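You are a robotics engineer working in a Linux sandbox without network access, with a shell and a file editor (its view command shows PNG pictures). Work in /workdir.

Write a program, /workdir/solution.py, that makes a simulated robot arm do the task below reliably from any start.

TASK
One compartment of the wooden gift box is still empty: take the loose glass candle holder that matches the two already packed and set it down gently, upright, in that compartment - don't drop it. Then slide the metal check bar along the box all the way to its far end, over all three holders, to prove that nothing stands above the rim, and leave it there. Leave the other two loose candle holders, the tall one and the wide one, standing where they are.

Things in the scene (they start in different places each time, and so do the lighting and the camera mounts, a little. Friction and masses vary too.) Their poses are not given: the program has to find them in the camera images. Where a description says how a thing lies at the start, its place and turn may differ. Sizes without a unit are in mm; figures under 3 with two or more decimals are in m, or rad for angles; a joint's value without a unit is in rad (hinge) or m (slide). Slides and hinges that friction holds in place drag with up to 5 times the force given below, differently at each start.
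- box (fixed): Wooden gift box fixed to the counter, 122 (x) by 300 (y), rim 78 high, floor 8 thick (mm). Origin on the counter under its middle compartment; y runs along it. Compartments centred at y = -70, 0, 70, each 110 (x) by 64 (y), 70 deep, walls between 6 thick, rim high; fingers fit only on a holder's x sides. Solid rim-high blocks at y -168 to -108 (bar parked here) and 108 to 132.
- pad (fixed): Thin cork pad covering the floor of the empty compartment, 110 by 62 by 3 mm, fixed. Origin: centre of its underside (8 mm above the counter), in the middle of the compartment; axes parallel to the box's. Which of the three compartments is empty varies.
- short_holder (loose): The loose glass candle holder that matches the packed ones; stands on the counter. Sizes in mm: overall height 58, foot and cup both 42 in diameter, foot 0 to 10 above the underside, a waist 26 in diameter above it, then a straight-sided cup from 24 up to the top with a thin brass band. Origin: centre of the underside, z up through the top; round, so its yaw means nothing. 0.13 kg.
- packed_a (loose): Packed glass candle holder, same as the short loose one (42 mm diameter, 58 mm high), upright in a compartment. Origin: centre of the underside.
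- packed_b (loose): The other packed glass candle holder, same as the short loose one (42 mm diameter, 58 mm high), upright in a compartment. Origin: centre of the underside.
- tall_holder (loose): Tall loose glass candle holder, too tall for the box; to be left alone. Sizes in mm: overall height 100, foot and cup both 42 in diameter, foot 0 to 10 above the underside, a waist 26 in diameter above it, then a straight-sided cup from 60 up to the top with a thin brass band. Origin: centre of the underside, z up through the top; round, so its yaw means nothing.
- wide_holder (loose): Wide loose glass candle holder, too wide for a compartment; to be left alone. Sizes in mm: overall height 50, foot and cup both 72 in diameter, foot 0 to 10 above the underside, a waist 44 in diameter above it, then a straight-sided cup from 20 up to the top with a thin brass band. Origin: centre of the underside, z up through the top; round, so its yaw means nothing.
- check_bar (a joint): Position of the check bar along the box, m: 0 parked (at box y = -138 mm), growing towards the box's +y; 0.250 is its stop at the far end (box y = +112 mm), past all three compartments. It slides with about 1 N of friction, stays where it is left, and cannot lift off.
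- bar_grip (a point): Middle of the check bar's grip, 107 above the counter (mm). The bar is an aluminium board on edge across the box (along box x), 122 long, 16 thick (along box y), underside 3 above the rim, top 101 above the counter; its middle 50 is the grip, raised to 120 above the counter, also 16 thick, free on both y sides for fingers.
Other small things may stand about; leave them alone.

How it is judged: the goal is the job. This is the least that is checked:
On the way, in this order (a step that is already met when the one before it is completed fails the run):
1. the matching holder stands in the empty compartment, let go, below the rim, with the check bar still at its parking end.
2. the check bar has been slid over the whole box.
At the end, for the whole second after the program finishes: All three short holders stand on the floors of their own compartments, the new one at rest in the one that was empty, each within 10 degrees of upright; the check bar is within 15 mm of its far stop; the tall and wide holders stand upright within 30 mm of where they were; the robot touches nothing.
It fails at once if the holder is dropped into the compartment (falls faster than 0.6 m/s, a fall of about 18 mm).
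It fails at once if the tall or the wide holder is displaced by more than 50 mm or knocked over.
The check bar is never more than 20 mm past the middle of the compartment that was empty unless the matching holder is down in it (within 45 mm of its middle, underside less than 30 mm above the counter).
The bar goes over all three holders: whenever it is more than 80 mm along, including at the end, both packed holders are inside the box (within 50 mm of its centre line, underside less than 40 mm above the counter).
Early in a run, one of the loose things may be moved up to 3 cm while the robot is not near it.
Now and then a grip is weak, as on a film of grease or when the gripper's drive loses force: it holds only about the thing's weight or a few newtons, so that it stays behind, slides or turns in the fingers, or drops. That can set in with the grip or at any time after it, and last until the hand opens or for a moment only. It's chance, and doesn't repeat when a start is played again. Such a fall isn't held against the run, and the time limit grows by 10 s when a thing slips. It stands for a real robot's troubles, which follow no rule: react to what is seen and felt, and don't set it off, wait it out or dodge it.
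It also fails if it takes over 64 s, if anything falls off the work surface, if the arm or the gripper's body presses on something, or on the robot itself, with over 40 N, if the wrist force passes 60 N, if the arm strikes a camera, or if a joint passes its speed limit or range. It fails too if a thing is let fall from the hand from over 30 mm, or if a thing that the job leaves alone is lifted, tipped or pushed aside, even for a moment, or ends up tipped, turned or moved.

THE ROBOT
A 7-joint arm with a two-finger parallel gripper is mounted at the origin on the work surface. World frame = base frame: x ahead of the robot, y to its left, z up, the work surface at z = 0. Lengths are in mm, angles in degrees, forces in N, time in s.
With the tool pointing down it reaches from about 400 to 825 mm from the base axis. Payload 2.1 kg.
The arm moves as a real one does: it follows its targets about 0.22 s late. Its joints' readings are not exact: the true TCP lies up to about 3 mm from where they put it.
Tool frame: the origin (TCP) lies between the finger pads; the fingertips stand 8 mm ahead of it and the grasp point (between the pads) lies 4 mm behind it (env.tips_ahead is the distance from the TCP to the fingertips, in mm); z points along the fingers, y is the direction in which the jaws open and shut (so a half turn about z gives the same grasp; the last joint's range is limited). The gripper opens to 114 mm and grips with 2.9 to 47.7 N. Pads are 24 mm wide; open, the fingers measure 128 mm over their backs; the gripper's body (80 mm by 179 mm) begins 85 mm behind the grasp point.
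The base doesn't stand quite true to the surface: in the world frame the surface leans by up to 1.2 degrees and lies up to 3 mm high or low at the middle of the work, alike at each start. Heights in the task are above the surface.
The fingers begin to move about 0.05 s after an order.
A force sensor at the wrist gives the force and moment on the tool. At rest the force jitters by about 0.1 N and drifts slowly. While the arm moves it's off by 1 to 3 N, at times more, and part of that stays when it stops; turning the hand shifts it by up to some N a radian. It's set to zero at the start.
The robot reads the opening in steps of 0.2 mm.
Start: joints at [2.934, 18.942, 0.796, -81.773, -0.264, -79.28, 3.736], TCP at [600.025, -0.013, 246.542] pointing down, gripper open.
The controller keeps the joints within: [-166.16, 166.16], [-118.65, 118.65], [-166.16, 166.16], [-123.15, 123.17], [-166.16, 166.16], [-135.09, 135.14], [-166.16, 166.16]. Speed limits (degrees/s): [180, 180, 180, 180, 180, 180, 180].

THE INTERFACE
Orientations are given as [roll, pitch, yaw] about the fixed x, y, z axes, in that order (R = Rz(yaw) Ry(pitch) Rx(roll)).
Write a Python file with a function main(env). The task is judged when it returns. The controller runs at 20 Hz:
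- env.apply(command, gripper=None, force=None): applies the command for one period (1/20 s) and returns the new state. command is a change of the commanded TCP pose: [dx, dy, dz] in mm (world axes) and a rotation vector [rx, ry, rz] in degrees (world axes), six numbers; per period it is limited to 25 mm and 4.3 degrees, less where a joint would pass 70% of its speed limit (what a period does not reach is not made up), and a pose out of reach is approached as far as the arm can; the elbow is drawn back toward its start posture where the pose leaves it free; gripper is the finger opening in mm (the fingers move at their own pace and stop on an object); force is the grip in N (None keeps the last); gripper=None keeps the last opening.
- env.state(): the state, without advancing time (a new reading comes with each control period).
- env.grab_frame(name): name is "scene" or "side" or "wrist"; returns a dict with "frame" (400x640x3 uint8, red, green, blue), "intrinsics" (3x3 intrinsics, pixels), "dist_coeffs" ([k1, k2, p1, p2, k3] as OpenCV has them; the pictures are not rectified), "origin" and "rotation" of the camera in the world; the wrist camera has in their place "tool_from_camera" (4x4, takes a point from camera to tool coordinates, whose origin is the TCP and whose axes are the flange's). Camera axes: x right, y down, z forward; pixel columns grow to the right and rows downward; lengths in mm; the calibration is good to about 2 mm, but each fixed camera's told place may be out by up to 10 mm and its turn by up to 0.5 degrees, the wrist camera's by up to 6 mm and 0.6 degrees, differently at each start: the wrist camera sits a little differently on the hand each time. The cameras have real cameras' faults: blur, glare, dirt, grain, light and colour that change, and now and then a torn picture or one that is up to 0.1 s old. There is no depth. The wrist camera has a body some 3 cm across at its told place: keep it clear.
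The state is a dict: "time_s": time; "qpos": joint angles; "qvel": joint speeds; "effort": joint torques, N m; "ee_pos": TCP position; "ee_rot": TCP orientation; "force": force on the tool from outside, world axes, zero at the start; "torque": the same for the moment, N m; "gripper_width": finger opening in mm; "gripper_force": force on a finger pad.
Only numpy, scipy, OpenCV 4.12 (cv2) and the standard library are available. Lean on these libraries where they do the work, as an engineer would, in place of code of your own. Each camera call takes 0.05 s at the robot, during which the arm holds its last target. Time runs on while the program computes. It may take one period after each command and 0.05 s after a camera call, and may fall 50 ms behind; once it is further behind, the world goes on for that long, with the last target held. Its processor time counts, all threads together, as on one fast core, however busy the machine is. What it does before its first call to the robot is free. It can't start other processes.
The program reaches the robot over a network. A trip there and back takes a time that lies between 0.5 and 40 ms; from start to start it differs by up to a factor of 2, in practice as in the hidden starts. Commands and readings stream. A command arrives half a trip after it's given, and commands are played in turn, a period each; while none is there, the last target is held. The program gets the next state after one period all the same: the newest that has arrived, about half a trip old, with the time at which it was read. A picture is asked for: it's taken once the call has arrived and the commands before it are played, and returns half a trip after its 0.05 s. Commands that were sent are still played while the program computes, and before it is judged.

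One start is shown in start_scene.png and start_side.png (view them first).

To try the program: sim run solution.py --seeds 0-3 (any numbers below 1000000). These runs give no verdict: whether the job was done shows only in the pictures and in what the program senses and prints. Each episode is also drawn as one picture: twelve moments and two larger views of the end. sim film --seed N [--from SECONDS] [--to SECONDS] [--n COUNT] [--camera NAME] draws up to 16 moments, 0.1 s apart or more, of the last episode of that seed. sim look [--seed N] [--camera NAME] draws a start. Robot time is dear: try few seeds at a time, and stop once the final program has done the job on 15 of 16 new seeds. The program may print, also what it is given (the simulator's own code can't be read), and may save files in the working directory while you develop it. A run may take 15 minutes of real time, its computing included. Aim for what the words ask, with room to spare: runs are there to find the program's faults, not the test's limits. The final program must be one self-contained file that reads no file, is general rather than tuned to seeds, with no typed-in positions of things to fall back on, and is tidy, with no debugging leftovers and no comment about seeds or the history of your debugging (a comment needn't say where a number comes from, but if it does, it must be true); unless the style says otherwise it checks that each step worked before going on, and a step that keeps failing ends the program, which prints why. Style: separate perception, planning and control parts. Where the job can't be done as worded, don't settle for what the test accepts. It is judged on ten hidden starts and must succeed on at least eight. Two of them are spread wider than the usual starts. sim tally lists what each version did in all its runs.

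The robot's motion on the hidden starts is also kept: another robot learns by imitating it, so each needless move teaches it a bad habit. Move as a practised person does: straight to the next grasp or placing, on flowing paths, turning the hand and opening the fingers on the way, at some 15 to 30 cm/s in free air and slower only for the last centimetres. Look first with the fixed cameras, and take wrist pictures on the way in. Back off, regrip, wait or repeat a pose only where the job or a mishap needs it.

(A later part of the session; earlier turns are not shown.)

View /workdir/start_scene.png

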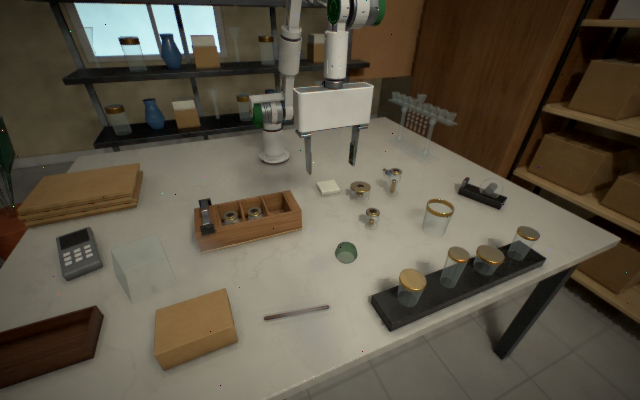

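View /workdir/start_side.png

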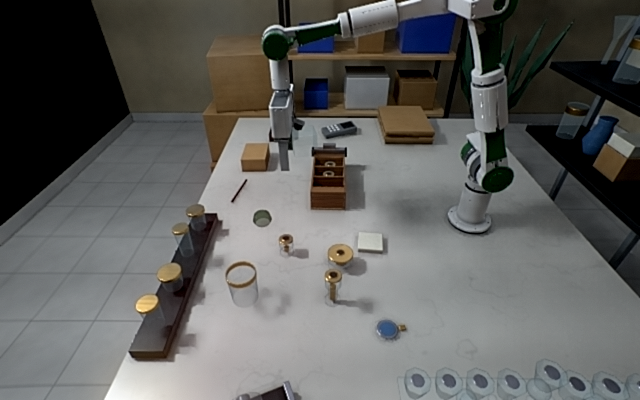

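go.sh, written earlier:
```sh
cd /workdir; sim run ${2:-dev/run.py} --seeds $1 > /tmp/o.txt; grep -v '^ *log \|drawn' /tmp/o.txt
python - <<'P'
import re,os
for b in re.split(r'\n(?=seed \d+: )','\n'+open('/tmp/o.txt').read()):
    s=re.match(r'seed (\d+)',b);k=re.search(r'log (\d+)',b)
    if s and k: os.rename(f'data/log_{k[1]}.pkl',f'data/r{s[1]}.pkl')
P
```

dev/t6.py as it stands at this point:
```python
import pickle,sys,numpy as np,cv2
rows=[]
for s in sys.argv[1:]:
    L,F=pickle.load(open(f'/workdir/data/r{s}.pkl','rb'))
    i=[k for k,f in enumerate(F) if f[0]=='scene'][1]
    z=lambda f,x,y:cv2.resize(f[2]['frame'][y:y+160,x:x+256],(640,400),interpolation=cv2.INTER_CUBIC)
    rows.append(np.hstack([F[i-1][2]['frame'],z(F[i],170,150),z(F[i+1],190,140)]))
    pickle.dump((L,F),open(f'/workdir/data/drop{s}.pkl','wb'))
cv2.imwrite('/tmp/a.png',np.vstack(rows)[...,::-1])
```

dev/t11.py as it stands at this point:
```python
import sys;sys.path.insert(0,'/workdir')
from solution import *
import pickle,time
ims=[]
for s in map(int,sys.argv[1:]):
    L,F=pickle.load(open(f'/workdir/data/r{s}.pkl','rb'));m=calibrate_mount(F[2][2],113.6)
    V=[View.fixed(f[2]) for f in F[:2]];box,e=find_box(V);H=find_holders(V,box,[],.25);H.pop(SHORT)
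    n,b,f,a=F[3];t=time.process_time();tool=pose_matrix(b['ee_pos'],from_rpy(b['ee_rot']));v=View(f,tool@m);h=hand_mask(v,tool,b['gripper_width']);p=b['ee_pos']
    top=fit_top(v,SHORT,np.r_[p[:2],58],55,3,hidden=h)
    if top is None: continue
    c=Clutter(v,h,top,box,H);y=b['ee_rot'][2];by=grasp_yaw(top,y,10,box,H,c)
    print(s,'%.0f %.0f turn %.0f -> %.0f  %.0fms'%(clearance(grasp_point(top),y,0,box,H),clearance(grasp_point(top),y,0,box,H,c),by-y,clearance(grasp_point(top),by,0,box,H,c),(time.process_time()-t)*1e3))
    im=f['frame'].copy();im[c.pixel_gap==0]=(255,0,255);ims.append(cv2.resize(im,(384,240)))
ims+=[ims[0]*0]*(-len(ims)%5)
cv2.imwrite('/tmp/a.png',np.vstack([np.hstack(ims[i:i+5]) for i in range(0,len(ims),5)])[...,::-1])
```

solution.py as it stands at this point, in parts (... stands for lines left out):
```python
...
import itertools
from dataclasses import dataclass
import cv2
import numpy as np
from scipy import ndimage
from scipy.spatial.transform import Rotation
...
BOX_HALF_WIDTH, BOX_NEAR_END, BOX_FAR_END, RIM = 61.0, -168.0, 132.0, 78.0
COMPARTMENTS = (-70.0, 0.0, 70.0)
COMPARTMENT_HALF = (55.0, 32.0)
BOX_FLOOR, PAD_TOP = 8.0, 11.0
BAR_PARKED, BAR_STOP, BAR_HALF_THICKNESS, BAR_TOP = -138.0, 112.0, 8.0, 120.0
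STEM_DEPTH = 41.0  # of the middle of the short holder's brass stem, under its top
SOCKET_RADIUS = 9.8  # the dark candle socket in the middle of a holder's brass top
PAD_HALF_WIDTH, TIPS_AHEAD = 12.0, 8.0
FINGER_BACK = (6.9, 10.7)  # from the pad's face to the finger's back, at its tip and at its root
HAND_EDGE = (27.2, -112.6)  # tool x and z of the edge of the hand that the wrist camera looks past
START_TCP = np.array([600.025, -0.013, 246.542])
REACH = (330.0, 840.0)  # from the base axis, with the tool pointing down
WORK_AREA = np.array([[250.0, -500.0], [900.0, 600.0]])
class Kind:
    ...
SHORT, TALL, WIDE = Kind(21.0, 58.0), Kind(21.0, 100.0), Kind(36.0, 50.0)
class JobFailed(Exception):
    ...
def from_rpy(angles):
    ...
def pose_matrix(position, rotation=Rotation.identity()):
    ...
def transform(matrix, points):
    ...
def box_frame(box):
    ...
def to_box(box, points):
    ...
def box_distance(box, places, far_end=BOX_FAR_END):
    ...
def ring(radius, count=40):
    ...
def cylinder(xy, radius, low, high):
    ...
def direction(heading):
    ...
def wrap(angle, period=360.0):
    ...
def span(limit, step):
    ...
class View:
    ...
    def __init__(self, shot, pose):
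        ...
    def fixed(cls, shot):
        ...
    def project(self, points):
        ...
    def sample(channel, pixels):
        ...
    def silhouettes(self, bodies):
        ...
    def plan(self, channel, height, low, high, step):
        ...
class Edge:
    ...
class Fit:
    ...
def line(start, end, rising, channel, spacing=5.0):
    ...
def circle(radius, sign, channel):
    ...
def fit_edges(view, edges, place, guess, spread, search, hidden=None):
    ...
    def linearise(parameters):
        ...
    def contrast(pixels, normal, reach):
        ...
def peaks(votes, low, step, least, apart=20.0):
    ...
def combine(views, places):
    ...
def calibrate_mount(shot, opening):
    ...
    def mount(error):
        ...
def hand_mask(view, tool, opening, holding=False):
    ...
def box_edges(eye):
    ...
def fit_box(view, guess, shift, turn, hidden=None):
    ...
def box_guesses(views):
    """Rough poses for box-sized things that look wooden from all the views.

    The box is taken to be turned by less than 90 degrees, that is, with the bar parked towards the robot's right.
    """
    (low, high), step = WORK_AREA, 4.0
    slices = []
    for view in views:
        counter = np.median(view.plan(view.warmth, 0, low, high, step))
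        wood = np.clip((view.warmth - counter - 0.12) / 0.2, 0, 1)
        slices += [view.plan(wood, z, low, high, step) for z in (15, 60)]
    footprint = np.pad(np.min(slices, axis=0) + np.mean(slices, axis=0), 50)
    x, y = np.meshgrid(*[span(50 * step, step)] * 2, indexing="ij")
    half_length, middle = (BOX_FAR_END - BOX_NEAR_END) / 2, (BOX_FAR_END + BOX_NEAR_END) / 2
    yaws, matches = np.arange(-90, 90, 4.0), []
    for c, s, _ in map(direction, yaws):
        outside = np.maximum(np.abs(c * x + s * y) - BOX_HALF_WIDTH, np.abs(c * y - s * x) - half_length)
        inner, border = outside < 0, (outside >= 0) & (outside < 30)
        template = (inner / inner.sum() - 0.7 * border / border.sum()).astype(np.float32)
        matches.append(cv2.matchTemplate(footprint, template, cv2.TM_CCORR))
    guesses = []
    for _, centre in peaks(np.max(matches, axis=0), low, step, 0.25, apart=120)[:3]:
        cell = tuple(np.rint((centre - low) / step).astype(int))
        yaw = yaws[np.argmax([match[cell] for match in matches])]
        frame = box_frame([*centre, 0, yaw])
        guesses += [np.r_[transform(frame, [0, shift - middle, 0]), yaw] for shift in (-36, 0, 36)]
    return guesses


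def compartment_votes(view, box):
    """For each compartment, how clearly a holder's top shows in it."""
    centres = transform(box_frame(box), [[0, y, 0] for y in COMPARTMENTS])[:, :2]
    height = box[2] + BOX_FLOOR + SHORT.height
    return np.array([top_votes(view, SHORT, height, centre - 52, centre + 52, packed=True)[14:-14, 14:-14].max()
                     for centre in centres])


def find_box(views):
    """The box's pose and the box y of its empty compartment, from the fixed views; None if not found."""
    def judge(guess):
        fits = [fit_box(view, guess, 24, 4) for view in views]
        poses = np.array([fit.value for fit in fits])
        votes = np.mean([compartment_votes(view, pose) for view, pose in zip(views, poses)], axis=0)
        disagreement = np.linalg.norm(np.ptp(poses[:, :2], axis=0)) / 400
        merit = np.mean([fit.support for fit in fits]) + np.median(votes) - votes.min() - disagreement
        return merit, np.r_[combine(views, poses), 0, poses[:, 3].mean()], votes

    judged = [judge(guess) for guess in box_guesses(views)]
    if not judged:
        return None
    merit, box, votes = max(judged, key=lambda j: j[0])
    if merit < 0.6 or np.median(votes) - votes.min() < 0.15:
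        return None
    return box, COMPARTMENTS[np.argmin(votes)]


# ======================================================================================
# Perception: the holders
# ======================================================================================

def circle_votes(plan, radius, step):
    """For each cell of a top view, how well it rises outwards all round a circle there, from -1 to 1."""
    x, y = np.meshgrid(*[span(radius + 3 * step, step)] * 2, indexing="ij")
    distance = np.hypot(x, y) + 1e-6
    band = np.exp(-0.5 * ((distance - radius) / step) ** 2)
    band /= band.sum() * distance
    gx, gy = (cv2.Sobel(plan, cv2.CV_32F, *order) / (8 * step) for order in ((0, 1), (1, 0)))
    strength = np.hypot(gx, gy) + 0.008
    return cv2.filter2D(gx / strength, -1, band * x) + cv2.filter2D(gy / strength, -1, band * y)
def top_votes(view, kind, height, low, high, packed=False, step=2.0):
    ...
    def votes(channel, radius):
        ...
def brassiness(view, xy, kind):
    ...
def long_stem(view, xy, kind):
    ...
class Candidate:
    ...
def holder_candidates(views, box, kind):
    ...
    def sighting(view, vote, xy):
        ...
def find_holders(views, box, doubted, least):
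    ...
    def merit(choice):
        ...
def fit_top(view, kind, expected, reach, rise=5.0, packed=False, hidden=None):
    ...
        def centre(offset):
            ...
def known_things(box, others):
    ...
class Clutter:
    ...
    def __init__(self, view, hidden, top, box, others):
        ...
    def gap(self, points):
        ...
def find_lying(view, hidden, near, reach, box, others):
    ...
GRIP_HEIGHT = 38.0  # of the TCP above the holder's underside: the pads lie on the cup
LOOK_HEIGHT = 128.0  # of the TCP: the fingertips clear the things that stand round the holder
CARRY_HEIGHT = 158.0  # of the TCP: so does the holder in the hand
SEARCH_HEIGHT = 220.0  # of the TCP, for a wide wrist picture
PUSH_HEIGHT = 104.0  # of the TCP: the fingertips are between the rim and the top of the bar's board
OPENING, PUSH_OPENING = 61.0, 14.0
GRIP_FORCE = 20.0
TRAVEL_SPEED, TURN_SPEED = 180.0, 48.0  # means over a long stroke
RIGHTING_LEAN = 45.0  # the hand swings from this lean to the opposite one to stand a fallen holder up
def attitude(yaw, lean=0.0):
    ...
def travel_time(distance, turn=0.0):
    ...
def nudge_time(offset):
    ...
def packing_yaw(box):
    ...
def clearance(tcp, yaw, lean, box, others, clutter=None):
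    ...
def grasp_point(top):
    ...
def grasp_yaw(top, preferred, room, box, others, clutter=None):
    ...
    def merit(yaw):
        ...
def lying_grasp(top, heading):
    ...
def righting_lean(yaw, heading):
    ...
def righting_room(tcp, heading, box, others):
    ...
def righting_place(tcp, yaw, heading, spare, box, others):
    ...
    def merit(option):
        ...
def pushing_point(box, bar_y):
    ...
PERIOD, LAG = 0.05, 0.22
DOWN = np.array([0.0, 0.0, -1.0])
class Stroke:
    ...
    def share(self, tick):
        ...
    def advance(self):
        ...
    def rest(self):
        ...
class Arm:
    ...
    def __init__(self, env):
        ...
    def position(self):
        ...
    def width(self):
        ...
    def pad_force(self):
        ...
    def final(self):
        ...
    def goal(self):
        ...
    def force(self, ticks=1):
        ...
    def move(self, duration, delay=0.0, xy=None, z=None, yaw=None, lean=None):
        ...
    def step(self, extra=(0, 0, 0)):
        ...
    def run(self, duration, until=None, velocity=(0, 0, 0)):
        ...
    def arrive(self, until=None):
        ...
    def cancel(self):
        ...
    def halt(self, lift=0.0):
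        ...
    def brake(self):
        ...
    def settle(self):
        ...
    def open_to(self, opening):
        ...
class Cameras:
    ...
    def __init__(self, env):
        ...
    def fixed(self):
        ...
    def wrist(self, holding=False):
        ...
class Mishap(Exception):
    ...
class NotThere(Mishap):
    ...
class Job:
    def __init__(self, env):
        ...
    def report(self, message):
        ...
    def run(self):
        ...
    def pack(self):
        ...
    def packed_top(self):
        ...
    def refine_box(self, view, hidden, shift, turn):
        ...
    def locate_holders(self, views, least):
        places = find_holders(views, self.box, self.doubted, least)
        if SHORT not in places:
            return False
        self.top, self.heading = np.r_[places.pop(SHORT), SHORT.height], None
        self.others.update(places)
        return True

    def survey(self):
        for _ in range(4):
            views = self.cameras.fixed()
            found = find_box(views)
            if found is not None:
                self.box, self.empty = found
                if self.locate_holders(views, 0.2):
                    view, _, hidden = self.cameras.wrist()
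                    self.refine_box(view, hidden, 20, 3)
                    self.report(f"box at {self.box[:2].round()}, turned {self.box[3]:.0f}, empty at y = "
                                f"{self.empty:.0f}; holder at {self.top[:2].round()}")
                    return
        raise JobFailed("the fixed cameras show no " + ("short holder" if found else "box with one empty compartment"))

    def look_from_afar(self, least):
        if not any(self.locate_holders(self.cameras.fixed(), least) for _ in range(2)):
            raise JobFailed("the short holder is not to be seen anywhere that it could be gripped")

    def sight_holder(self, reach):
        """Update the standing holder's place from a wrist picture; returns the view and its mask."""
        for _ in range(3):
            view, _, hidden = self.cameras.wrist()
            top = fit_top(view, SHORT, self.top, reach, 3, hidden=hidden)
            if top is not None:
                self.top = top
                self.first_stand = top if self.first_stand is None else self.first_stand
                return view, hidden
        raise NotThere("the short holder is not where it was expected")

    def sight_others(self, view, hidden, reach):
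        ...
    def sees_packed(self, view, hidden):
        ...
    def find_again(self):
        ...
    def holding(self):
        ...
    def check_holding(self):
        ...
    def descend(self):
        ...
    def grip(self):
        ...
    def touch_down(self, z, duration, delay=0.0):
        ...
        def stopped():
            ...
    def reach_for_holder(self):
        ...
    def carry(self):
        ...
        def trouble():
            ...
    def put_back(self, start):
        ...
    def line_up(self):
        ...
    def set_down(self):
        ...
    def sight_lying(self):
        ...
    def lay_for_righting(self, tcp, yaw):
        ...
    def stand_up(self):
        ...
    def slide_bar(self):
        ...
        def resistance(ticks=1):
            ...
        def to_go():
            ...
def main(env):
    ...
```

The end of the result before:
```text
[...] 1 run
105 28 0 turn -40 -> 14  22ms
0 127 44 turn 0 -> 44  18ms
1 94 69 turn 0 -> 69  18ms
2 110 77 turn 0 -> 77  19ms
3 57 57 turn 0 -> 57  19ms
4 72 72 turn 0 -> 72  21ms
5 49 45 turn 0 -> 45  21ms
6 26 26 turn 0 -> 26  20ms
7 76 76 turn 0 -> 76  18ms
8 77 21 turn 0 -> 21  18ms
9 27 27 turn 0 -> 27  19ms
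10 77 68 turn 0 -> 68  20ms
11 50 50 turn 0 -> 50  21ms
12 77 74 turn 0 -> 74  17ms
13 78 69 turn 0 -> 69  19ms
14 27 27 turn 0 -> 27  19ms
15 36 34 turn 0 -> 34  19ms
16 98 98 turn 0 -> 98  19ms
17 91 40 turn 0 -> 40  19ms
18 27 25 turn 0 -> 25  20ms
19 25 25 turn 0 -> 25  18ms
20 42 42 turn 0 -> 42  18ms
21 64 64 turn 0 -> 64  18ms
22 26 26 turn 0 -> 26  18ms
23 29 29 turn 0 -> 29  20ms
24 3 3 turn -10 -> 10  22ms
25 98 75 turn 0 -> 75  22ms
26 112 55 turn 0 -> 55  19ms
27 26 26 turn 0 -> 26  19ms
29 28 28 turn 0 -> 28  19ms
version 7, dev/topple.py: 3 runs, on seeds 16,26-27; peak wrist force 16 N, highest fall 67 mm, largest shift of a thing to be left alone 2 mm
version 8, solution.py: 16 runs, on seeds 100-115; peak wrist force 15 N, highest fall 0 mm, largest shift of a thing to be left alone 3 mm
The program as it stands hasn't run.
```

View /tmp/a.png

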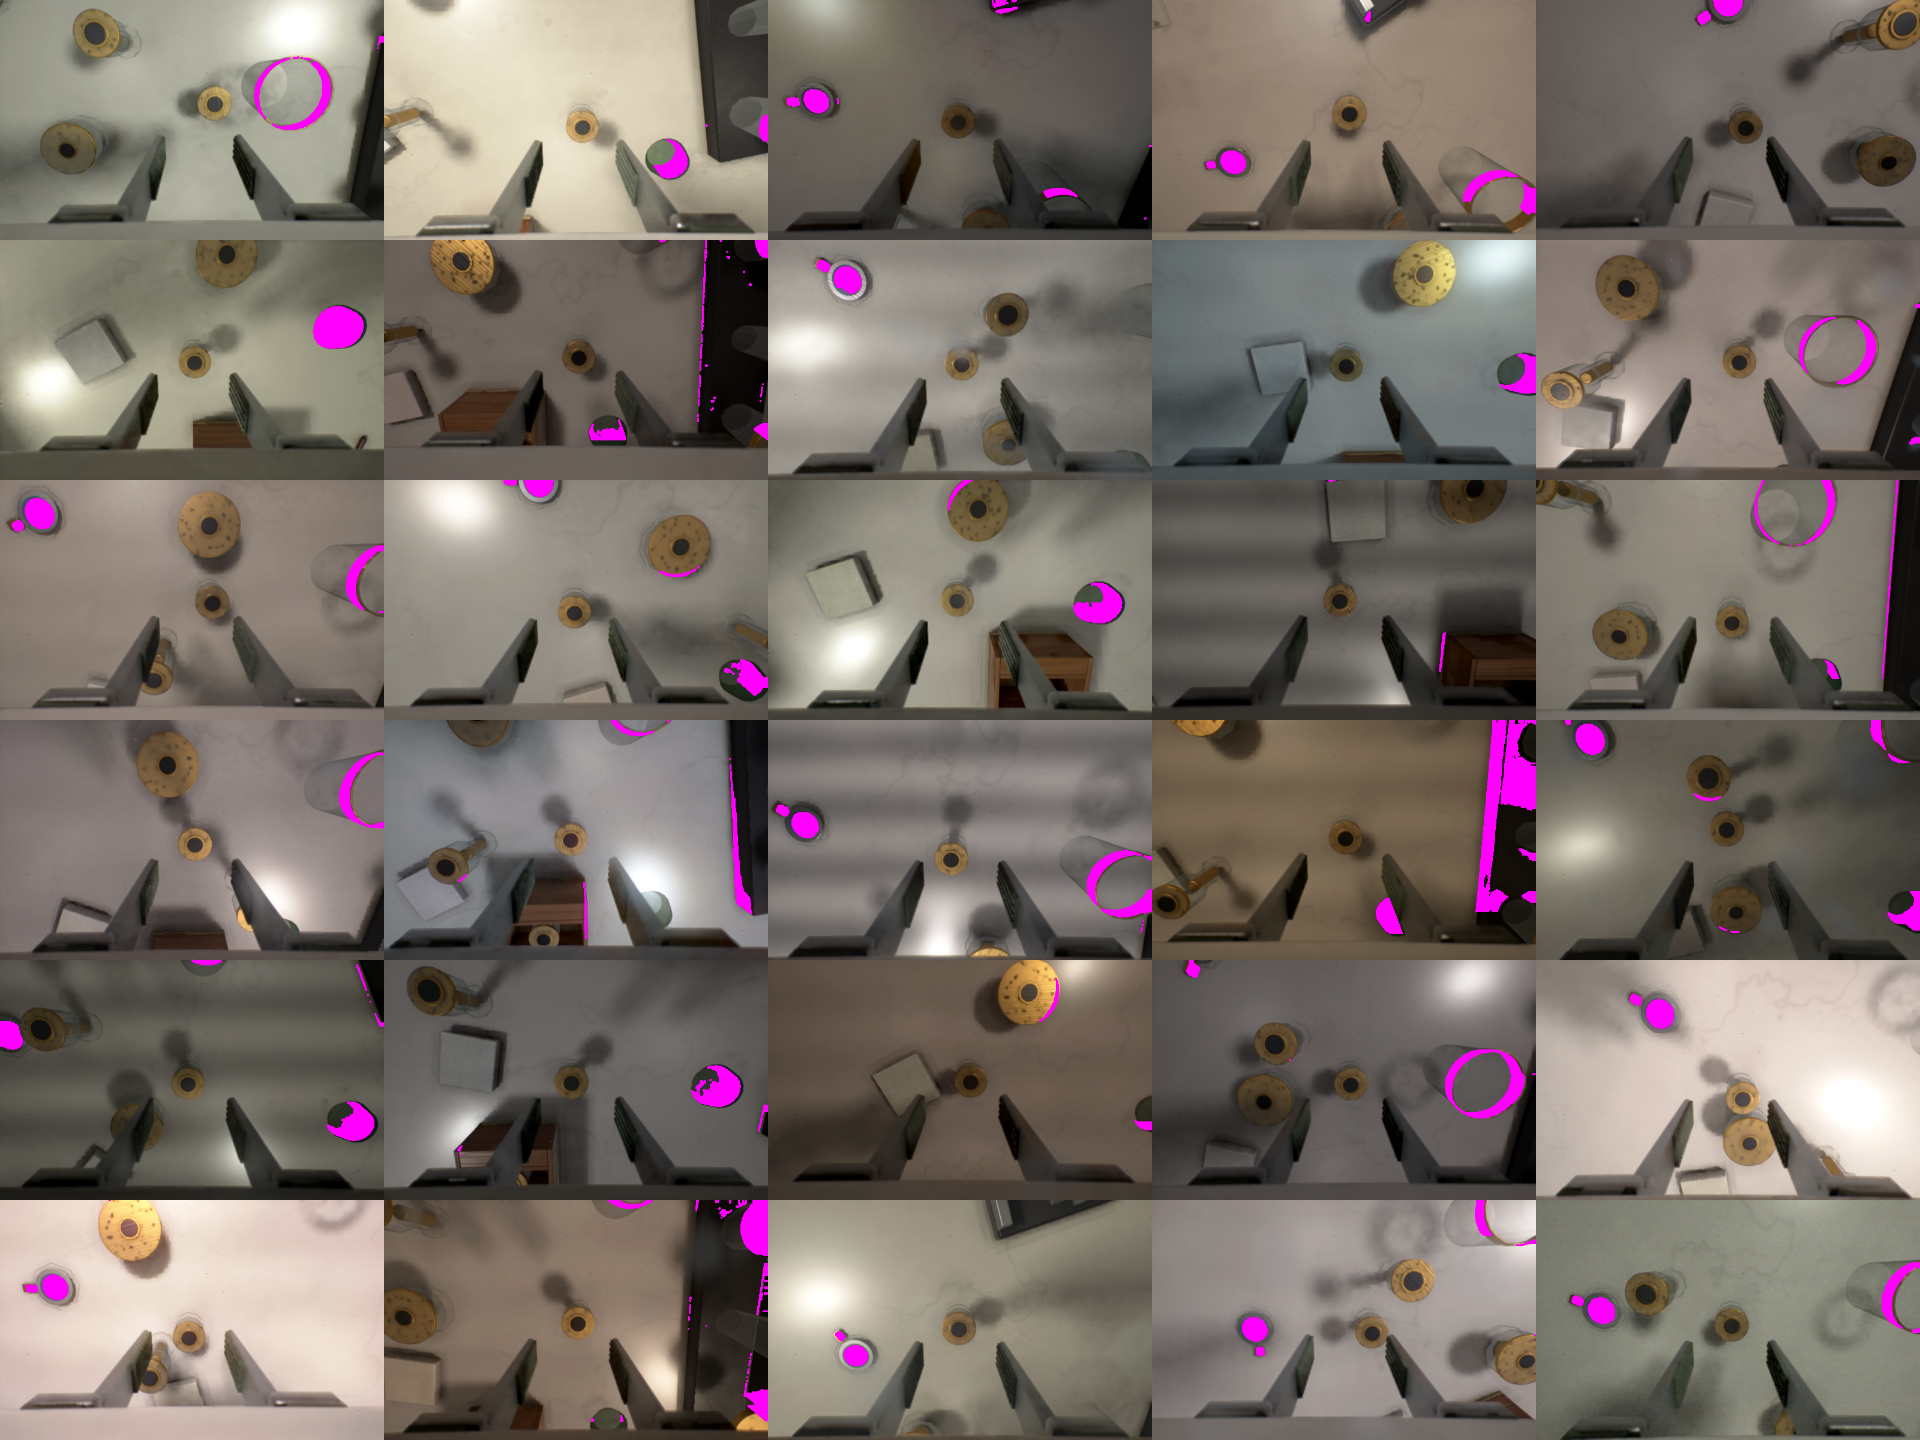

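```bash
cd /workdir; bash dev/go.sh 27 dev/topple.py | tee /tmp/p.txt; awk 'length>120{print "long",FNR}' solution.py; grep -q Traceback /tmp/p.txt || sim run solution.py --seeds 200-207 | grep -v "drawn\|printed\|stands in"; sim tally | tail -3
```

```text
seed 27: ran (46.68 s, 1.4 s of it while the program computed)
  peaks (forces smoothed over 0.04 s; joint_speed as a share of its limit): {'wrist_N': 11.1, 'joint_speed': 0.58}
  printed:
      0.9 s  box at [531. -46.], turned -4, empty at y = 70; holder at [472. 341.]
      9.5 s  TEST: let go tilted
     12.1 s  the holder lies on its side; standing it up
     39.9 s  a holder's top is seen (+1, -3) mm from the middle of the compartment
     39.9 s  the holder stands in its compartment
     44.2 s  the push has ended -1 mm from where the stop was expected
     45.4 s  the bar is at its far stop
1 run
seed 200: ran (18.96 s, 0.58 s of it while the program computed)
  peaks (forces smoothed over 0.04 s; joint_speed as a share of its limit): {'wrist_N': 9.16, 'joint_speed': 0.23}
      0.8 s  box at [583. -36.], turned -8, empty at y = 0; holder at [487. 470.]
     12.5 s  a holder's top is seen (+1, -0) mm from the middle of the compartment
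     16.5 s  the push has ended +2 mm from where the stop was expected
     17.6 s  the bar is at its far stop
seed 201: ran (17.27 s, 0.56 s of it while the program computed)
  peaks (forces smoothed over 0.04 s; joint_speed as a share of its limit): {'wrist_N': 10.58, 'joint_speed': 0.24}
      0.8 s  box at [ 499. -115.], turned 2, empty at y = 70; holder at [467. 316.]
     10.6 s  a holder's top is seen (-0, +1) mm from the middle of the compartment
     14.8 s  the push has ended +3 mm from where the stop was expected
     15.9 s  the bar is at its far stop
seed 202: ran (16.92 s, 0.59 s of it while the program computed)
  peaks (forces smoothed over 0.04 s; joint_speed as a share of its limit): {'wrist_N': 13.96, 'joint_speed': 0.32}
      0.8 s  box at [ 546. -101.], turned 5, empty at y = 0; holder at [606. 270.]
     10.5 s  a holder's top is seen (-0, +1) mm from the middle of the compartment
     14.4 s  the push has ended +3 mm from where the stop was expected
     15.6 s  the bar is at its far stop
seed 203: ran (2.48 s, 0.54 s of it while the program computed)
  peaks (forces smoothed over 0.04 s; joint_speed as a share of its limit): {'wrist_N': 0.21, 'joint_speed': 0.01}
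    Stopped: the fixed cameras show no box with one empty compartment
seed 204: ran (16.9 s, 0.57 s of it while the program computed)
  peaks (forces smoothed over 0.04 s; joint_speed as a share of its limit): {'wrist_N': 12.65, 'joint_speed': 0.35}
      0.8 s  box at [495. -78.], turned -7, empty at y = 70; holder at [667. 153.]
      9.9 s  a holder's top is seen (-0, +1) mm from the middle of the compartment
     14.4 s  the push has ended +1 mm from where the stop was expected
     15.6 s  the bar is at its far stop
seed 205: ran (17.62 s, 0.49 s of it while the program computed)
  peaks (forces smoothed over 0.04 s; joint_speed as a share of its limit): {'wrist_N': 10.05, 'joint_speed': 0.28}
      0.7 s  box at [ 631. -211.], turned -8, empty at y = 70; holder at [403. 191.]
     10.8 s  a holder's top is seen (-1, +1) mm from the middle of the compartment
     15.1 s  the push has ended +0 mm from where the stop was expected
     16.3 s  the bar is at its far stop
seed 206: ran (18.42 s, 0.59 s of it while the program computed)
  peaks (forces smoothed over 0.04 s; joint_speed as a share of its limit): {'wrist_N': 13.54, 'joint_speed': 0.21}
      0.8 s  box at [ 575. -102.], turned -4, empty at y = 0; holder at [518. 418.]
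     12.0 s  a holder's top is seen (-0, +1) mm from the middle of the compartment
     15.9 s  the push has ended +2 mm from where the stop was expected
     17.1 s  the bar is at its far stop
seed 207: ran (16.84 s, 0.57 s of it while the program computed)
  peaks (forces smoothed over 0.04 s; joint_speed as a share of its limit): {'wrist_N': 14.59, 'joint_speed': 0.27}
      0.8 s  box at [556. -10.], turned 2, empty at y = 70; holder at [528. 294.]
     10.1 s  a holder's top is seen (-0, +1) mm from the middle of the compartment
     14.3 s  the push has ended +0 mm from where the stop was expected
     15.5 s  the bar is at its far stop
8 run
version 7, dev/topple.py: 4 runs, on seeds 16,26-27; peak wrist force 16 N, highest fall 67 mm, largest shift of a thing to be left alone 2 mm
version 8, solution.py: 16 runs, on seeds 100-115; peak wrist force 15 N, highest fall 0 mm, largest shift of a thing to be left alone 3 mm
version 9, solution.py as it stands: 8 runs, on seeds 200-207; peak wrist force 15 N, highest fall 0 mm, largest shift of a thing to be left alone 0 mm
```

```bash
cd /workdir; bash dev/go.sh 203 >/dev/null; python - <<'E'
from solution import *
import pickle
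np.set_printoptions(precision=2,suppress=True)
L,F=pickle.load(open('data/r203.pkl','rb'));V=[View.fixed(f[2]) for f in F[:2]];print(box_guesses(V))
low,high=WORK_AREA;r=[]
for v in V:
    w=v.plan(v.warmth,40,low,high,1.72);c=np.median(v.plan(v.warmth,0,low,high,4));print(c);r.append(cv2.cvtColor(cv2.resize(np.clip(128+(w-c)*250,0,255).astype('u1'),(640,400)),cv2.COLOR_GRAY2RGB))
cv2.imwrite('/tmp/a.png',np.vstack([np.hstack([F[0][2]['frame'],F[1][2]['frame']]),np.hstack(r)])[...,::-1])
E
```

View /tmp/a.png

```text
[array([ 786.35, -365.47,    0.  ,   14.  ]), array([ 777.65, -330.53,    0.  ,   14.  ]), array([ 768.94, -295.6 ,    0.  ,   14.  ])]
0.12797135
0.0063116984
```

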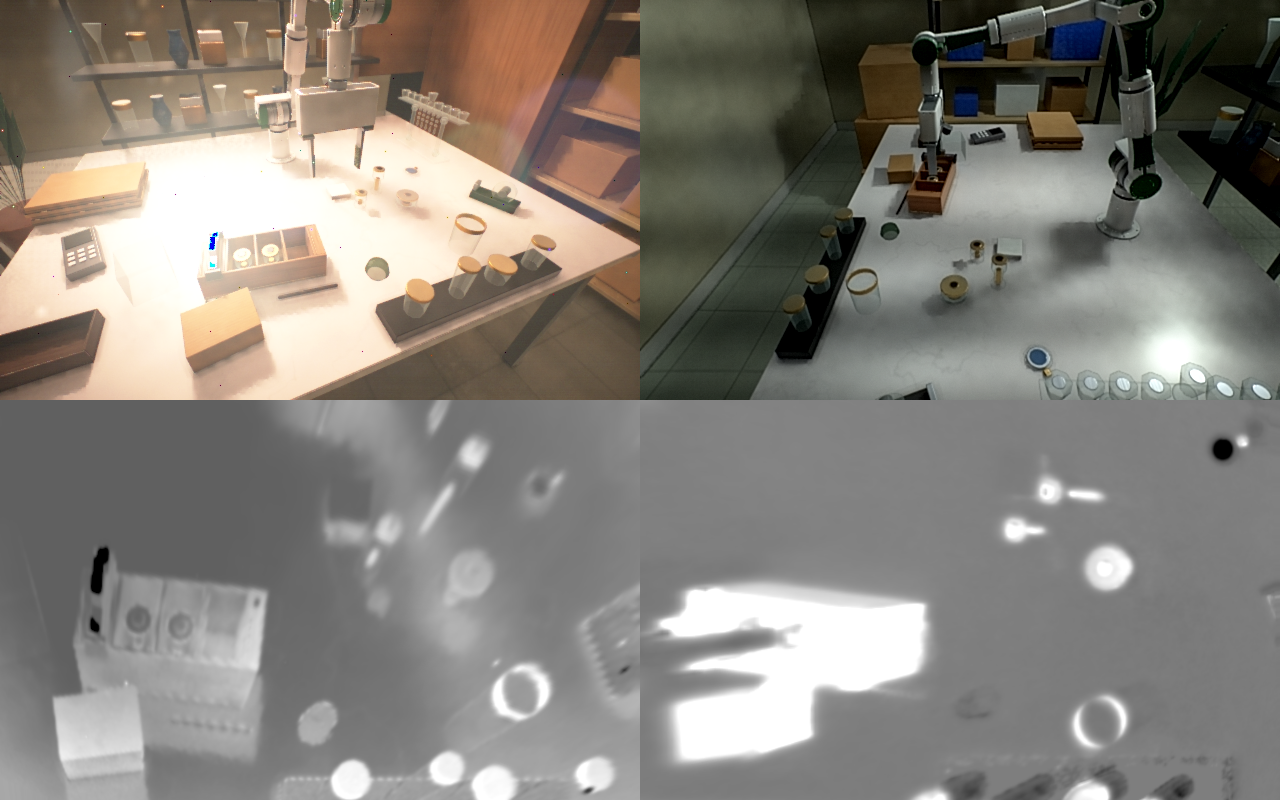

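```bash
cd /workdir; python - <<'E'
s=open('solution.py').read()
def rep(a,b):
    global s
    assert s.count(a)==1,a
    s=s.replace(a,b)
rep('''        counter = np.median(view.plan(view.warmth, 0, low, high, step))
        wood = np.clip((view.warmth - counter - 0.12) / 0.2, 0, 1)
''','''        counter, warmest = np.percentile(view.plan(view.warmth, 0, low, high, step), [40, 95])
        contrast = np.clip(warmest - counter, 0.1, 0.7)  # glare or a smeared lens washes the colours out
        wood = np.clip(((view.warmth - counter) / contrast - 0.17) / 0.3, 0, 1)
''')
rep('low, step, 0.25, apart=120)[:3]','low, step, 0.1, apart=120)[:3]')
open('solution.py','w').write(s)
E
cat > dev/t12.py <<'E'
import sys;sys.path.insert(0,'/workdir')
from solution import *
import pickle
from multiprocessing import Pool
np.set_printoptions(precision=0,suppress=True,linewidth=200)
def haze(f,k,g):
    f=dict(f);f['frame']=np.clip(f['frame']*(1-k)*g+k*np.array([255,245,235]),0,255).astype('u1');return f
def one(s):
    L,F=pickle.load(open(f'/workdir/data/r{s}.pkl','rb'));a,b=F[0][2],F[1][2];o=[];ref=None
    for fs in ((a,b),(haze(a,.6,1.5),b),(a,haze(b,.6,1.3)),(haze(a,.4,1.2),haze(b,.4,1.2))):
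        V=[View.fixed(f) for f in fs];r=find_box(V)
        if r is None:o.append('NOBOX');continue
        H=find_holders(V,r[0],[],.2);h=H.get(SHORT,np.zeros(2))
        if ref is None: ref=(r,h);o.append(f'{r[0][[0,1,3]]} {r[1]} {h}');continue
        db,dh=np.linalg.norm(r[0][:2]-ref[0][0][:2]),np.linalg.norm(h-ref[1])
        o.append('%.0f %.0f%s'%(db,dh,' BAD' if db>15 or dh>25 or r[1]!=ref[0][1] else ''))
    return f'{s} '+' | '.join(o)
with Pool(4) as p: print('\n'.join(p.map(one,[203,105,*range(30)])))
E
OMP_NUM_THREADS=1 python dev/t12.py
```

```text
multiprocessing.pool.RemoteTraceback: 
"""
Traceback (most recent call last):
  File "/workdir/dev/t12.py", line 11, in one
    V=[View.fixed(f) for f in fs];r=find_box(V)
                                    ~~~~~~~~^^^
  File "/workdir/solution.py", line 359, in find_box
    judged = [judge(guess) for guess in box_guesses(views)]
                                        ~~~~~~~~~~~^^^^^^^
  File "/workdir/solution.py", line 331, in box_guesses
    matches.append(cv2.matchTemplate(footprint, template, cv2.TM_CCORR))
                   ~~~~~~~~~~~~~~~~~^^^^^^^^^^^^^^^^^^^^^^^^^^^^^^^^^^^
cv2.error: OpenCV(4.12.0) /io/opencv/modules/imgproc/src/templmatch.cpp:1168: error: (-215:Assertion failed) (depth == CV_8U || depth == CV_32F) && type == _templ.type() && _img.dims() <= 2 in function 'matchTemplate'

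"""

The above exception was the direct cause of the following exception:

Traceback (most recent call last):
  File "/workdir/dev/t12.py", line 18, in <module>
    with Pool(4) as p: print('\n'.join(p.map(one,[203,105,*range(30)])))
                                       ~~~~~^^^^^^^^^^^^^^^^^^^^^^^^^^
cv2.error: OpenCV(4.12.0) /io/opencv/modules/imgproc/src/templmatch.cpp:1168: error: (-215:Assertion failed) (depth == CV_8U || depth == CV_32F) && type == _templ.type() && _img.dims() <= 2 in function 'matchTemplate'
```

```bash
cd /workdir; sed -i 's/np.mean(slices, axis=0), 50)$/np.mean(slices, axis=0), 50).astype(np.float32)/' solution.py; OMP_NUM_THREADS=1 python dev/t12.py
```

```text
203 NOBOX | NOBOX | NOBOX | NOBOX
105 [624. -87.   1.] 70.0 [597. 295.] | 7 0 | 3 0 | 2 0
0 [ 448. -157.  -12.] 0.0 [660. 115.] | 1 5 | 1 0 | 3 0
1 [ 600. -160.   11.] 70.0 [549. 420.] | 1 0 | 1 0 | 1 0
2 [487. -25. -10.] -70.0 [514. 454.] | 1 0 | 1 1 | 0 1
3 [ 574. -204.    1.] -70.0 [371. 273.] | 1 1 | 3 2 | 3 1
4 [ 533. -160.  -10.] 70.0 [525.  98.] | 0 0 | 1 0 | 0 0
5 [525.   5.  -6.] 0.0 [664. 191.] | 1 1 | 2 1 | 2 1
6 [ 448. -200.   -3.] -70.0 [486. 309.] | 5 1 | 4 0 | 3 1
7 [ 493. -170.   -7.] -70.0 [478. 138.] | 0 0 | 2 0 | 0 0
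8 [ 538. -184.    7.] -70.0 [594. 251.] | 1 0 | 1 0 | 1 0
9 [ 460. -255.    7.] 0.0 [521. 298.] | 1 1 | 1 0 | 2 1
10 [638. -60.  -8.] -70.0 [372. 311.] | 0 1 | 1 0 | 1 0
11 [ 582. -113.  -12.] 70.0 [517. 106.] | 1 0 | 1 0 | 1 0
12 [618. -92.  -8.] 70.0 [420. 143.] | 1 0 | 3 11 | 2 1
13 [ 566. -106.   -6.] 0.0 [614. 247.] | 1 1 | 2 1 | 2 1
14 [578. -18.   9.] -70.0 [537. 280.] | 0 1 | 1 1 | 1 1
15 [516.  -5. -12.] 0.0 [606. 188.] | 0 388 BAD | 1 0 | 1 7
16 [605. -89.  -4.] 70.0 [560. 377.] | 0 0 | 8 1 | 7 1
17 [ 516. -145.   -4.] 70.0 [641. 208.] | 1 0 | 2 1 | 2 1
18 [ 480. -136.  -11.] 70.0 [512. 290.] | 0 1 | 0 1 | 1 1
19 [ 421. -196.  -10.] 70.0 [580. 223.] | 0 0 | 1 15 | 1 5
20 [ 473. -116.    0.] -70.0 [555.  99.] | 1 0 | 3 3 | 2 3
21 [ 420. -213.  -10.] -70.0 [477. 142.] | 0 2 | 3 0 | 2 0
22 [ 489. -125.    4.] 0.0 [566. 295.] | 0 0 | 2 1 | 1 1
23 [490. -41. -10.] 70.0 [438. 350.] | 0 0 | 6 0 | 5 0
24 [ 560. -192.    1.] 0.0 [495. 266.] | 1 0 | 3 0 | 3 0
25 [539. -77.  -3.] -70.0 [677. 211.] | 0 0 | 2 9 | 2 9
26 [ 646. -116.    5.] 70.0 [525. 455.] | 0 0 | 0 2 | 1 2
27 [525. -38.  -4.] 70.0 [472. 341.] | 1 0 | 3 1 | 1 0
28 [ 535. -129.  -12.] -70.0 [555. 282.] | 0 18 | 1 536 BAD | 1 16
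29 [ 573. -136.   -6.] 70.0 [528. 349.] | 0 0 | 1 0 | 0 0
```

```bash
cd /workdir; python - <<'E'
from solution import *
import pickle
np.set_printoptions(precision=2,suppress=True,linewidth=200)
L,F=pickle.load(open('data/r203.pkl','rb'));V=[View.fixed(f[2]) for f in F[:2]]
for g in box_guesses(V)+[np.array([650,-170,0,-5.])]:
    f=[fit_box(v,g,24,4) for v in V];print(g,[(x.value,round(float(x.support),2),compartment_votes(v,x.value)) for v,x in zip(V,f)])
z=lambda f,x,y:cv2.resize(f[2]['frame'][y:y+110,x:x+160],None,fx=5,fy=5,interpolation=cv2.INTER_CUBIC)
cv2.imwrite('/tmp/a.png',np.hstack([z(F[0],180,200),z(F[1],220,120)])[...,::-1])
E
```

View /tmp/a.png

```text
[ 707.   -203.59    0.     30.  ] [(array([ 692.97, -191.04,    0.03,   32.11]), 0.15, array([0.08, 0.26, 0.31], dtype=float32)), (array([ 693.05, -197.45,   -0.04,   28.78]), 0.3, array([0.25, 0.31, 0.12], dtype=float32))]
[ 689.   -172.41    0.     30.  ] [(array([ 680.14, -191.87,   -0.01,   30.32]), 0.12, array([0.11, 0.25, 0.2 ], dtype=float32)), (array([ 692.59, -193.83,    0.05,   28.68]), 0.26, array([0.24, 0.31, 0.12], dtype=float32))]
[ 671.   -141.23    0.     30.  ] [(array([ 694.23, -163.77,   -0.05,   30.93]), 0.1, array([0.03, 0.35, 0.07], dtype=float32)), (array([ 661.48, -134.65,   -0.06,   30.81]), 0.27, array([0.3 , 0.12, 0.15], dtype=float32))]
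[ 743.   -275.59    0.     30.  ] [(array([ 720.59, -251.11,    0.  ,   28.48]), 0.1, array([0.08, 0.11, 0.24], dtype=float32)), (array([ 744.03, -297.83,    0.06,   28.65]), 0.25, array([0.05, 0.14, 0.15], dtype=float32))]
[ 725.   -244.41    0.     30.  ] [(array([ 746.57, -252.71,   -0.02,   27.34]), 0.14, array([0.08, 0.1 , 0.1 ], dtype=float32)), (array([ 729.1 , -254.15,    0.02,   28.81]), 0.33, array([0.07, 0.23, 0.3 ], dtype=float32))]
[ 707.   -213.23    0.     30.  ] [(array([ 687.39, -195.46,    0.06,   29.75]), 0.15, array([0.11, 0.26, 0.22], dtype=float32)), (array([ 695.12, -196.73,   -0.08,   28.46]), 0.3, array([0.26, 0.3 , 0.12], dtype=float32))]
[838.63 354.01   0.     2.  ] [(array([845.57, 361.57,   0.01,   2.  ]), 0.11, array([0.18, 0.08, 0.06], dtype=float32)), (array([863.4 , 347.5 ,   0.02,   0.05]), 0.25, array([0.26, 0.25, 0.36], dtype=float32))]
[837.37 389.99   0.     2.  ] [(array([846.2 , 365.2 ,  -0.09,   1.62]), 0.11, array([0.12, 0.09, 0.07], dtype=float32)), (array([863.46, 374.71,   0.03,   0.02]), 0.22, array([0.26, 0.16, 0.56], dtype=float32))]
[836.12 425.97   0.     2.  ] [(array([813.83, 444.72,   0.02,   5.99]), 0.12, array([0.04, 0.07, 0.12], dtype=float32)), (array([863.8 , 438.89,   0.02,  -0.15]), 0.26, array([0.16, 0.56, 0.23], dtype=float32))]
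[ 650. -170.    0.   -5.] [(array([ 645.5 , -192.58,   -0.25,   -6.47]), 0.73, array([0.31, 0.56, 0.23], dtype=float32)), (array([ 628.53, -205.95,   -0.01,   -7.21]), 0.8, array([0.41, 0.76, 0.14], dtype=float32))]
```

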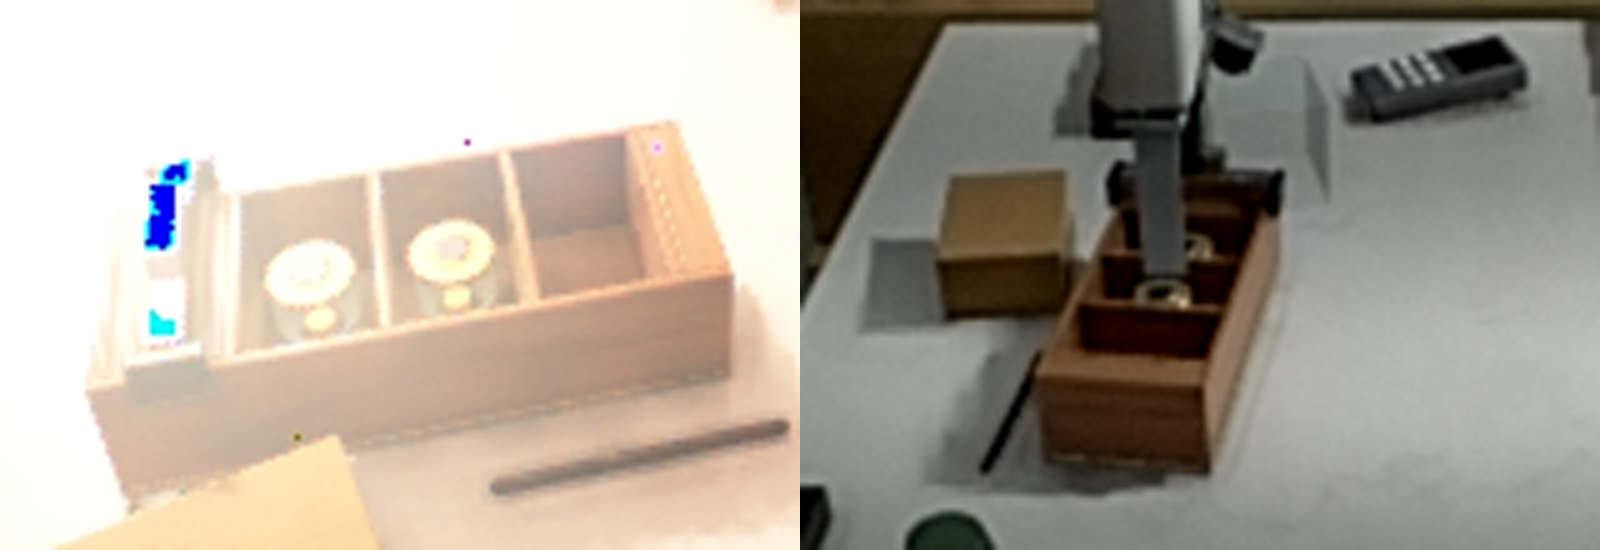

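```bash
cd /workdir; python - <<'E'
s=open('solution.py').read()
def rep(a,b):
    global s
    assert s.count(a)==1,a
    s=s.replace(a,b)
a=s.index('    yaws, matches = np.arange(-90');b=s.index('def compartment_votes')
s=s[:a]+'''    matches = []
    for yaw in np.arange(-88, 90, 4.0):
        c, s, _ = direction(yaw)
        outside = np.maximum(np.abs(c * x + s * y) - BOX_HALF_WIDTH, np.abs(c * y - s * x) - half_length)
        inner, border = outside < 0, (outside >= 0) & (outside < 30)
        template = (inner / inner.sum() - 0.7 * border / border.sum()).astype(np.float32)
        match = cv2.matchTemplate(footprint, template, cv2.TM_CCORR)
        matches += [(score, yaw, centre) for score, centre in peaks(match, low, step, 0.1, apart=80)[:4]]
    guesses = []
    for _, yaw, centre in sorted(matches, key=lambda match: -match[0]):
        guess = np.r_[centre - middle * direction(yaw + 90)[:2], 0, yaw]
        if all(abs(yaw - other[3]) > 6 or np.linalg.norm(guess[:2] - other[:2]) > 40 for other in guesses):
            guesses.append(guess)
    return guesses[:40]


'''+s[b:]
rep('Rough poses for box-sized things that look wooden from all the views.','Rough poses for box-sized things that look wooden from all the views, the likeliest first.')
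a=s.index('def find_box');b=s.index('# ====',a)
s=s[:a]+'''def find_box(views):
    """The box's pose and the best votes for a holder in each compartment, from the fixed views; None if not found."""
    def judge(guess):
        fits = [fit_box(view, guess, 24, 4) for view in views]
        poses = np.array([fit.value for fit in fits])
        votes = np.array([compartment_votes(view, pose) for view, pose in zip(views, poses)])
        fewest, second, _ = np.sort(votes.mean(axis=0))
        disagreement = np.linalg.norm(np.ptp(poses[:, :2], axis=0)) / 400
        merit = np.mean([fit.support for fit in fits]) + second - fewest - disagreement
        return merit, np.r_[combine(views, poses), 0, poses[:, 3].mean()], votes.max(axis=0)

    best = (0.0, None, None)
    for guess in box_guesses(views):
        along = np.r_[direction(guess[3] + 90), 0]
        best = max([best, *(judge(guess + shift * along) for shift in (-36, 0, 36))], key=lambda judged: judged[0])
        if best[0] > 1.1:
            break
    return best[1:] if best[0] > 0.6 else None


def empty_compartment(votes):
    """The box y of the one compartment that shows no holder; None if that is not clear."""
    fewest, second, _ = np.sort(votes)
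    return COMPARTMENTS[np.argmin(votes)] if second - fewest > 0.1 else None


'''+s[b:]
a=s.index('    def survey');b=s.index('    def look_from_afar')
s=s[:a]+'''    def survey(self):
        """Find the box, its empty compartment and the holders before the arm moves."""
        for _ in range(4):
            views = self.cameras.fixed()
            found = find_box(views)
            if found is None:
                missing = "the box"
                continue
            self.box, votes = found
            view, _, hidden = self.cameras.wrist()
            if self.refine_box(view, hidden, 20, 3):
                votes = np.maximum(votes, compartment_votes(view, self.box))
            self.empty = empty_compartment(votes)
            if self.empty is None:
                missing = "which compartment is empty"
            elif not self.locate_holders(views, 0.2):
                missing = "the short holder"
            else:
                self.report(f"box at {self.box[:2].round()}, turned {self.box[3]:.0f}, "
                            f"empty at y = {self.empty:.0f}; holder at {self.top[:2].round()}")
                return
        raise JobFailed(f"the cameras do not show {missing}")

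'''+s[b:]
open('solution.py','w').write(s)
t=open('dev/t12.py').read()
t=t.replace("r=find_box(V)","t0=time.process_time();r=find_box(V);dt=time.process_time()-t0").replace("import pickle","import pickle,time")
t=t.replace("        H=find_holders","""        vv=r[1]
        if s!=203:
            b0=F[2][1];tool=pose_matrix(b0['ee_pos'],from_rpy(b0['ee_rot']));w=View(F[2][2],tool@calibrate_mount(F[2][2],113.6));ft=fit_box(w,r[0],20,3,hand_mask(w,tool,113.6));vv=np.maximum(vv,compartment_votes(w,ft.value))
        r=(r[0],empty_compartment(vv));o.append('t%.1f m%.2f'%(dt,np.diff(np.sort(vv))[0]))
        H=find_holders""")
open('dev/t12.py','w').write(t)
E
OMP_NUM_THREADS=1 python dev/t12.py
```

```text
203 t3.8 m0.20 | [ 632. -194.   -6.] 70.0 [466. 164.] | NOBOX | t4.0 m0.05 | 1 0 BAD | t3.9 m0.02 | 0 0 BAD
105 t0.2 m0.58 | [624. -87.   1.] 70.0 [597. 295.] | t0.2 m0.53 | 1 0 | t0.2 m0.58 | 3 0 | t0.2 m0.51 | 3 0
0 t0.2 m0.48 | [ 449. -157.  -12.] 0.0 [660. 115.] | t0.2 m0.48 | 1 5 | t0.2 m0.46 | 1 0 | t0.2 m0.41 | 1 0
1 t0.2 m0.56 | [ 600. -160.   11.] 70.0 [549. 420.] | t3.9 m0.59 | 2 0 | t0.2 m0.57 | 1 0 | t0.2 m0.60 | 0 0
2 t0.2 m0.59 | [479. -22. -10.] -70.0 [514. 454.] | t0.2 m0.63 | 1 0 | t0.2 m0.58 | 2 1 | t0.2 m0.62 | 2 1
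3 t0.2 m0.60 | [ 574. -204.    1.] -70.0 [371. 273.] | t0.2 m0.58 | 1 1 | t0.2 m0.60 | 3 2 | t0.2 m0.58 | 3 1
4 t0.2 m0.50 | [ 533. -160.  -10.] 70.0 [525.  98.] | t0.2 m0.56 | 0 0 | t0.2 m0.50 | 1 0 | t0.2 m0.56 | 1 0
5 t0.3 m0.47 | [524.   5.  -7.] 0.0 [664. 191.] | t0.2 m0.47 | 1 1 | t0.2 m0.47 | 4 1 | t0.2 m0.48 | 3 1
6 t0.2 m0.43 | [ 442. -200.   -4.] -70.0 [486. 309.] | t4.1 m0.43 | 1 1 | t0.2 m0.46 | 1 0 | t4.0 m0.41 | 0 1
7 t0.2 m0.48 | [ 493. -170.   -7.] -70.0 [478. 138.] | t0.2 m0.48 | 0 0 | t0.2 m0.42 | 2 0 | t0.2 m0.37 | 1 0
8 t0.2 m0.58 | [ 538. -183.    7.] -70.0 [594. 251.] | t0.4 m0.54 | 2 0 | t0.2 m0.58 | 1 0 | t0.2 m0.52 | 2 0
9 t4.8 m0.37 | [ 466. -255.    6.] 0.0 [521. 298.] | t4.8 m0.40 | 0 1 | t4.2 m0.37 | 5 0 | t4.1 m0.40 | 2 1
10 t0.2 m0.54 | [638. -60.  -9.] -70.0 [372. 311.] | t0.2 m0.54 | 0 1 | t0.2 m0.54 | 1 0 | t0.2 m0.52 | 1 0
11 t0.2 m0.54 | [ 582. -114.  -12.] 70.0 [517. 106.] | t0.2 m0.63 | 0 0 | t0.2 m0.54 | 1 0 | t0.2 m0.60 | 1 0
12 t0.2 m0.57 | [618. -92.  -8.] 70.0 [420. 143.] | t0.2 m0.57 | 1 0 | t0.2 m0.56 | 3 11 | t0.2 m0.56 | 2 1
13 t0.2 m0.47 | [ 566. -106.   -6.] 0.0 [614. 247.] | t0.2 m0.46 | 1 1 | t0.2 m0.55 | 2 1 | t0.2 m0.57 | 2 1
14 t0.2 m0.41 | [574. -17.   8.] -70.0 [537. 280.] | t0.2 m0.41 | 0 1 | t0.2 m0.53 | 5 1 | t0.2 m0.50 | 3 1
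15 t0.2 m0.56 | [516.  -6. -13.] 0.0 [606. 188.] | t0.2 m0.56 | 0 388 BAD | t3.7 m0.55 | 2 0 | t0.2 m0.55 | 1 7
16 t0.2 m0.52 | [614. -90.  -4.] 70.0 [560. 377.] | t0.2 m0.52 | 0 0 | t0.2 m0.43 | 1 1 | t0.2 m0.44 | 2 1
17 t0.2 m0.56 | [ 516. -145.   -4.] 70.0 [641. 208.] | t0.2 m0.55 | 1 0 | t0.2 m0.56 | 2 1 | t0.2 m0.52 | 2 1
18 t0.2 m0.55 | [ 480. -136.  -11.] 70.0 [512. 290.] | t0.3 m0.62 | 1 1 | t0.2 m0.55 | 1 1 | t0.2 m0.52 | 0 1
19 t0.2 m0.54 | [ 422. -196.  -10.] 70.0 [580. 223.] | t0.2 m0.45 | 3 0 | t0.2 m0.53 | 1 15 | t0.2 m0.41 | 2 5
20 t0.2 m0.56 | [ 473. -116.    0.] -70.0 [555.  99.] | t0.2 m0.56 | 1 0 | t0.2 m0.56 | 2 3 | t0.2 m0.44 | 2 3
21 t0.2 m0.40 | [ 419. -213.  -11.] -70.0 [477. 142.] | t3.7 m0.40 | 1 2 | t0.2 m0.32 | 3 0 | t3.9 m0.26 | 4 0
22 t0.2 m0.59 | [ 489. -124.    4.] 0.0 [566. 295.] | t0.2 m0.59 | 0 0 | t0.2 m0.54 | 2 1 | t0.2 m0.47 | 2 1
23 t0.2 m0.51 | [497. -42.  -9.] 70.0 [438. 350.] | t4.0 m0.51 | 0 0 | t0.2 m0.50 | 1 0 | t0.2 m0.50 | 2 0
24 t0.2 m0.58 | [ 556. -192.    1.] 0.0 [495. 266.] | t0.2 m0.47 | 1 0 | t0.2 m0.58 | 3 0 | t0.2 m0.46 | 1 0
25 t0.2 m0.56 | [540. -77.  -4.] -70.0 [677. 211.] | t0.2 m0.56 | 0 0 | t0.2 m0.55 | 2 9 | t0.2 m0.55 | 2 9
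26 t0.2 m0.57 | [ 649. -116.    6.] 70.0 [525. 455.] | t0.2 m0.58 | 2 0 | t0.2 m0.57 | 2 2 | t0.2 m0.56 | 1 2
27 t0.3 m0.55 | [517. -37.  -3.] 70.0 [472. 341.] | t3.7 m0.54 | 1 0 | t0.2 m0.42 | 7 1 | t0.2 m0.44 | 6 0
28 t0.2 m0.48 | [ 535. -129.  -12.] -70.0 [555. 282.] | t0.2 m0.54 | 0 18 | t0.2 m0.47 | 1 536 BAD | t0.2 m0.47 | 1 16
29 t0.2 m0.44 | [ 564. -134.   -6.] 70.0 [528. 349.] | t0.2 m0.45 | 10 0 | t0.7 m0.43 | 8 0 | t3.7 m0.43 | 10 0
```

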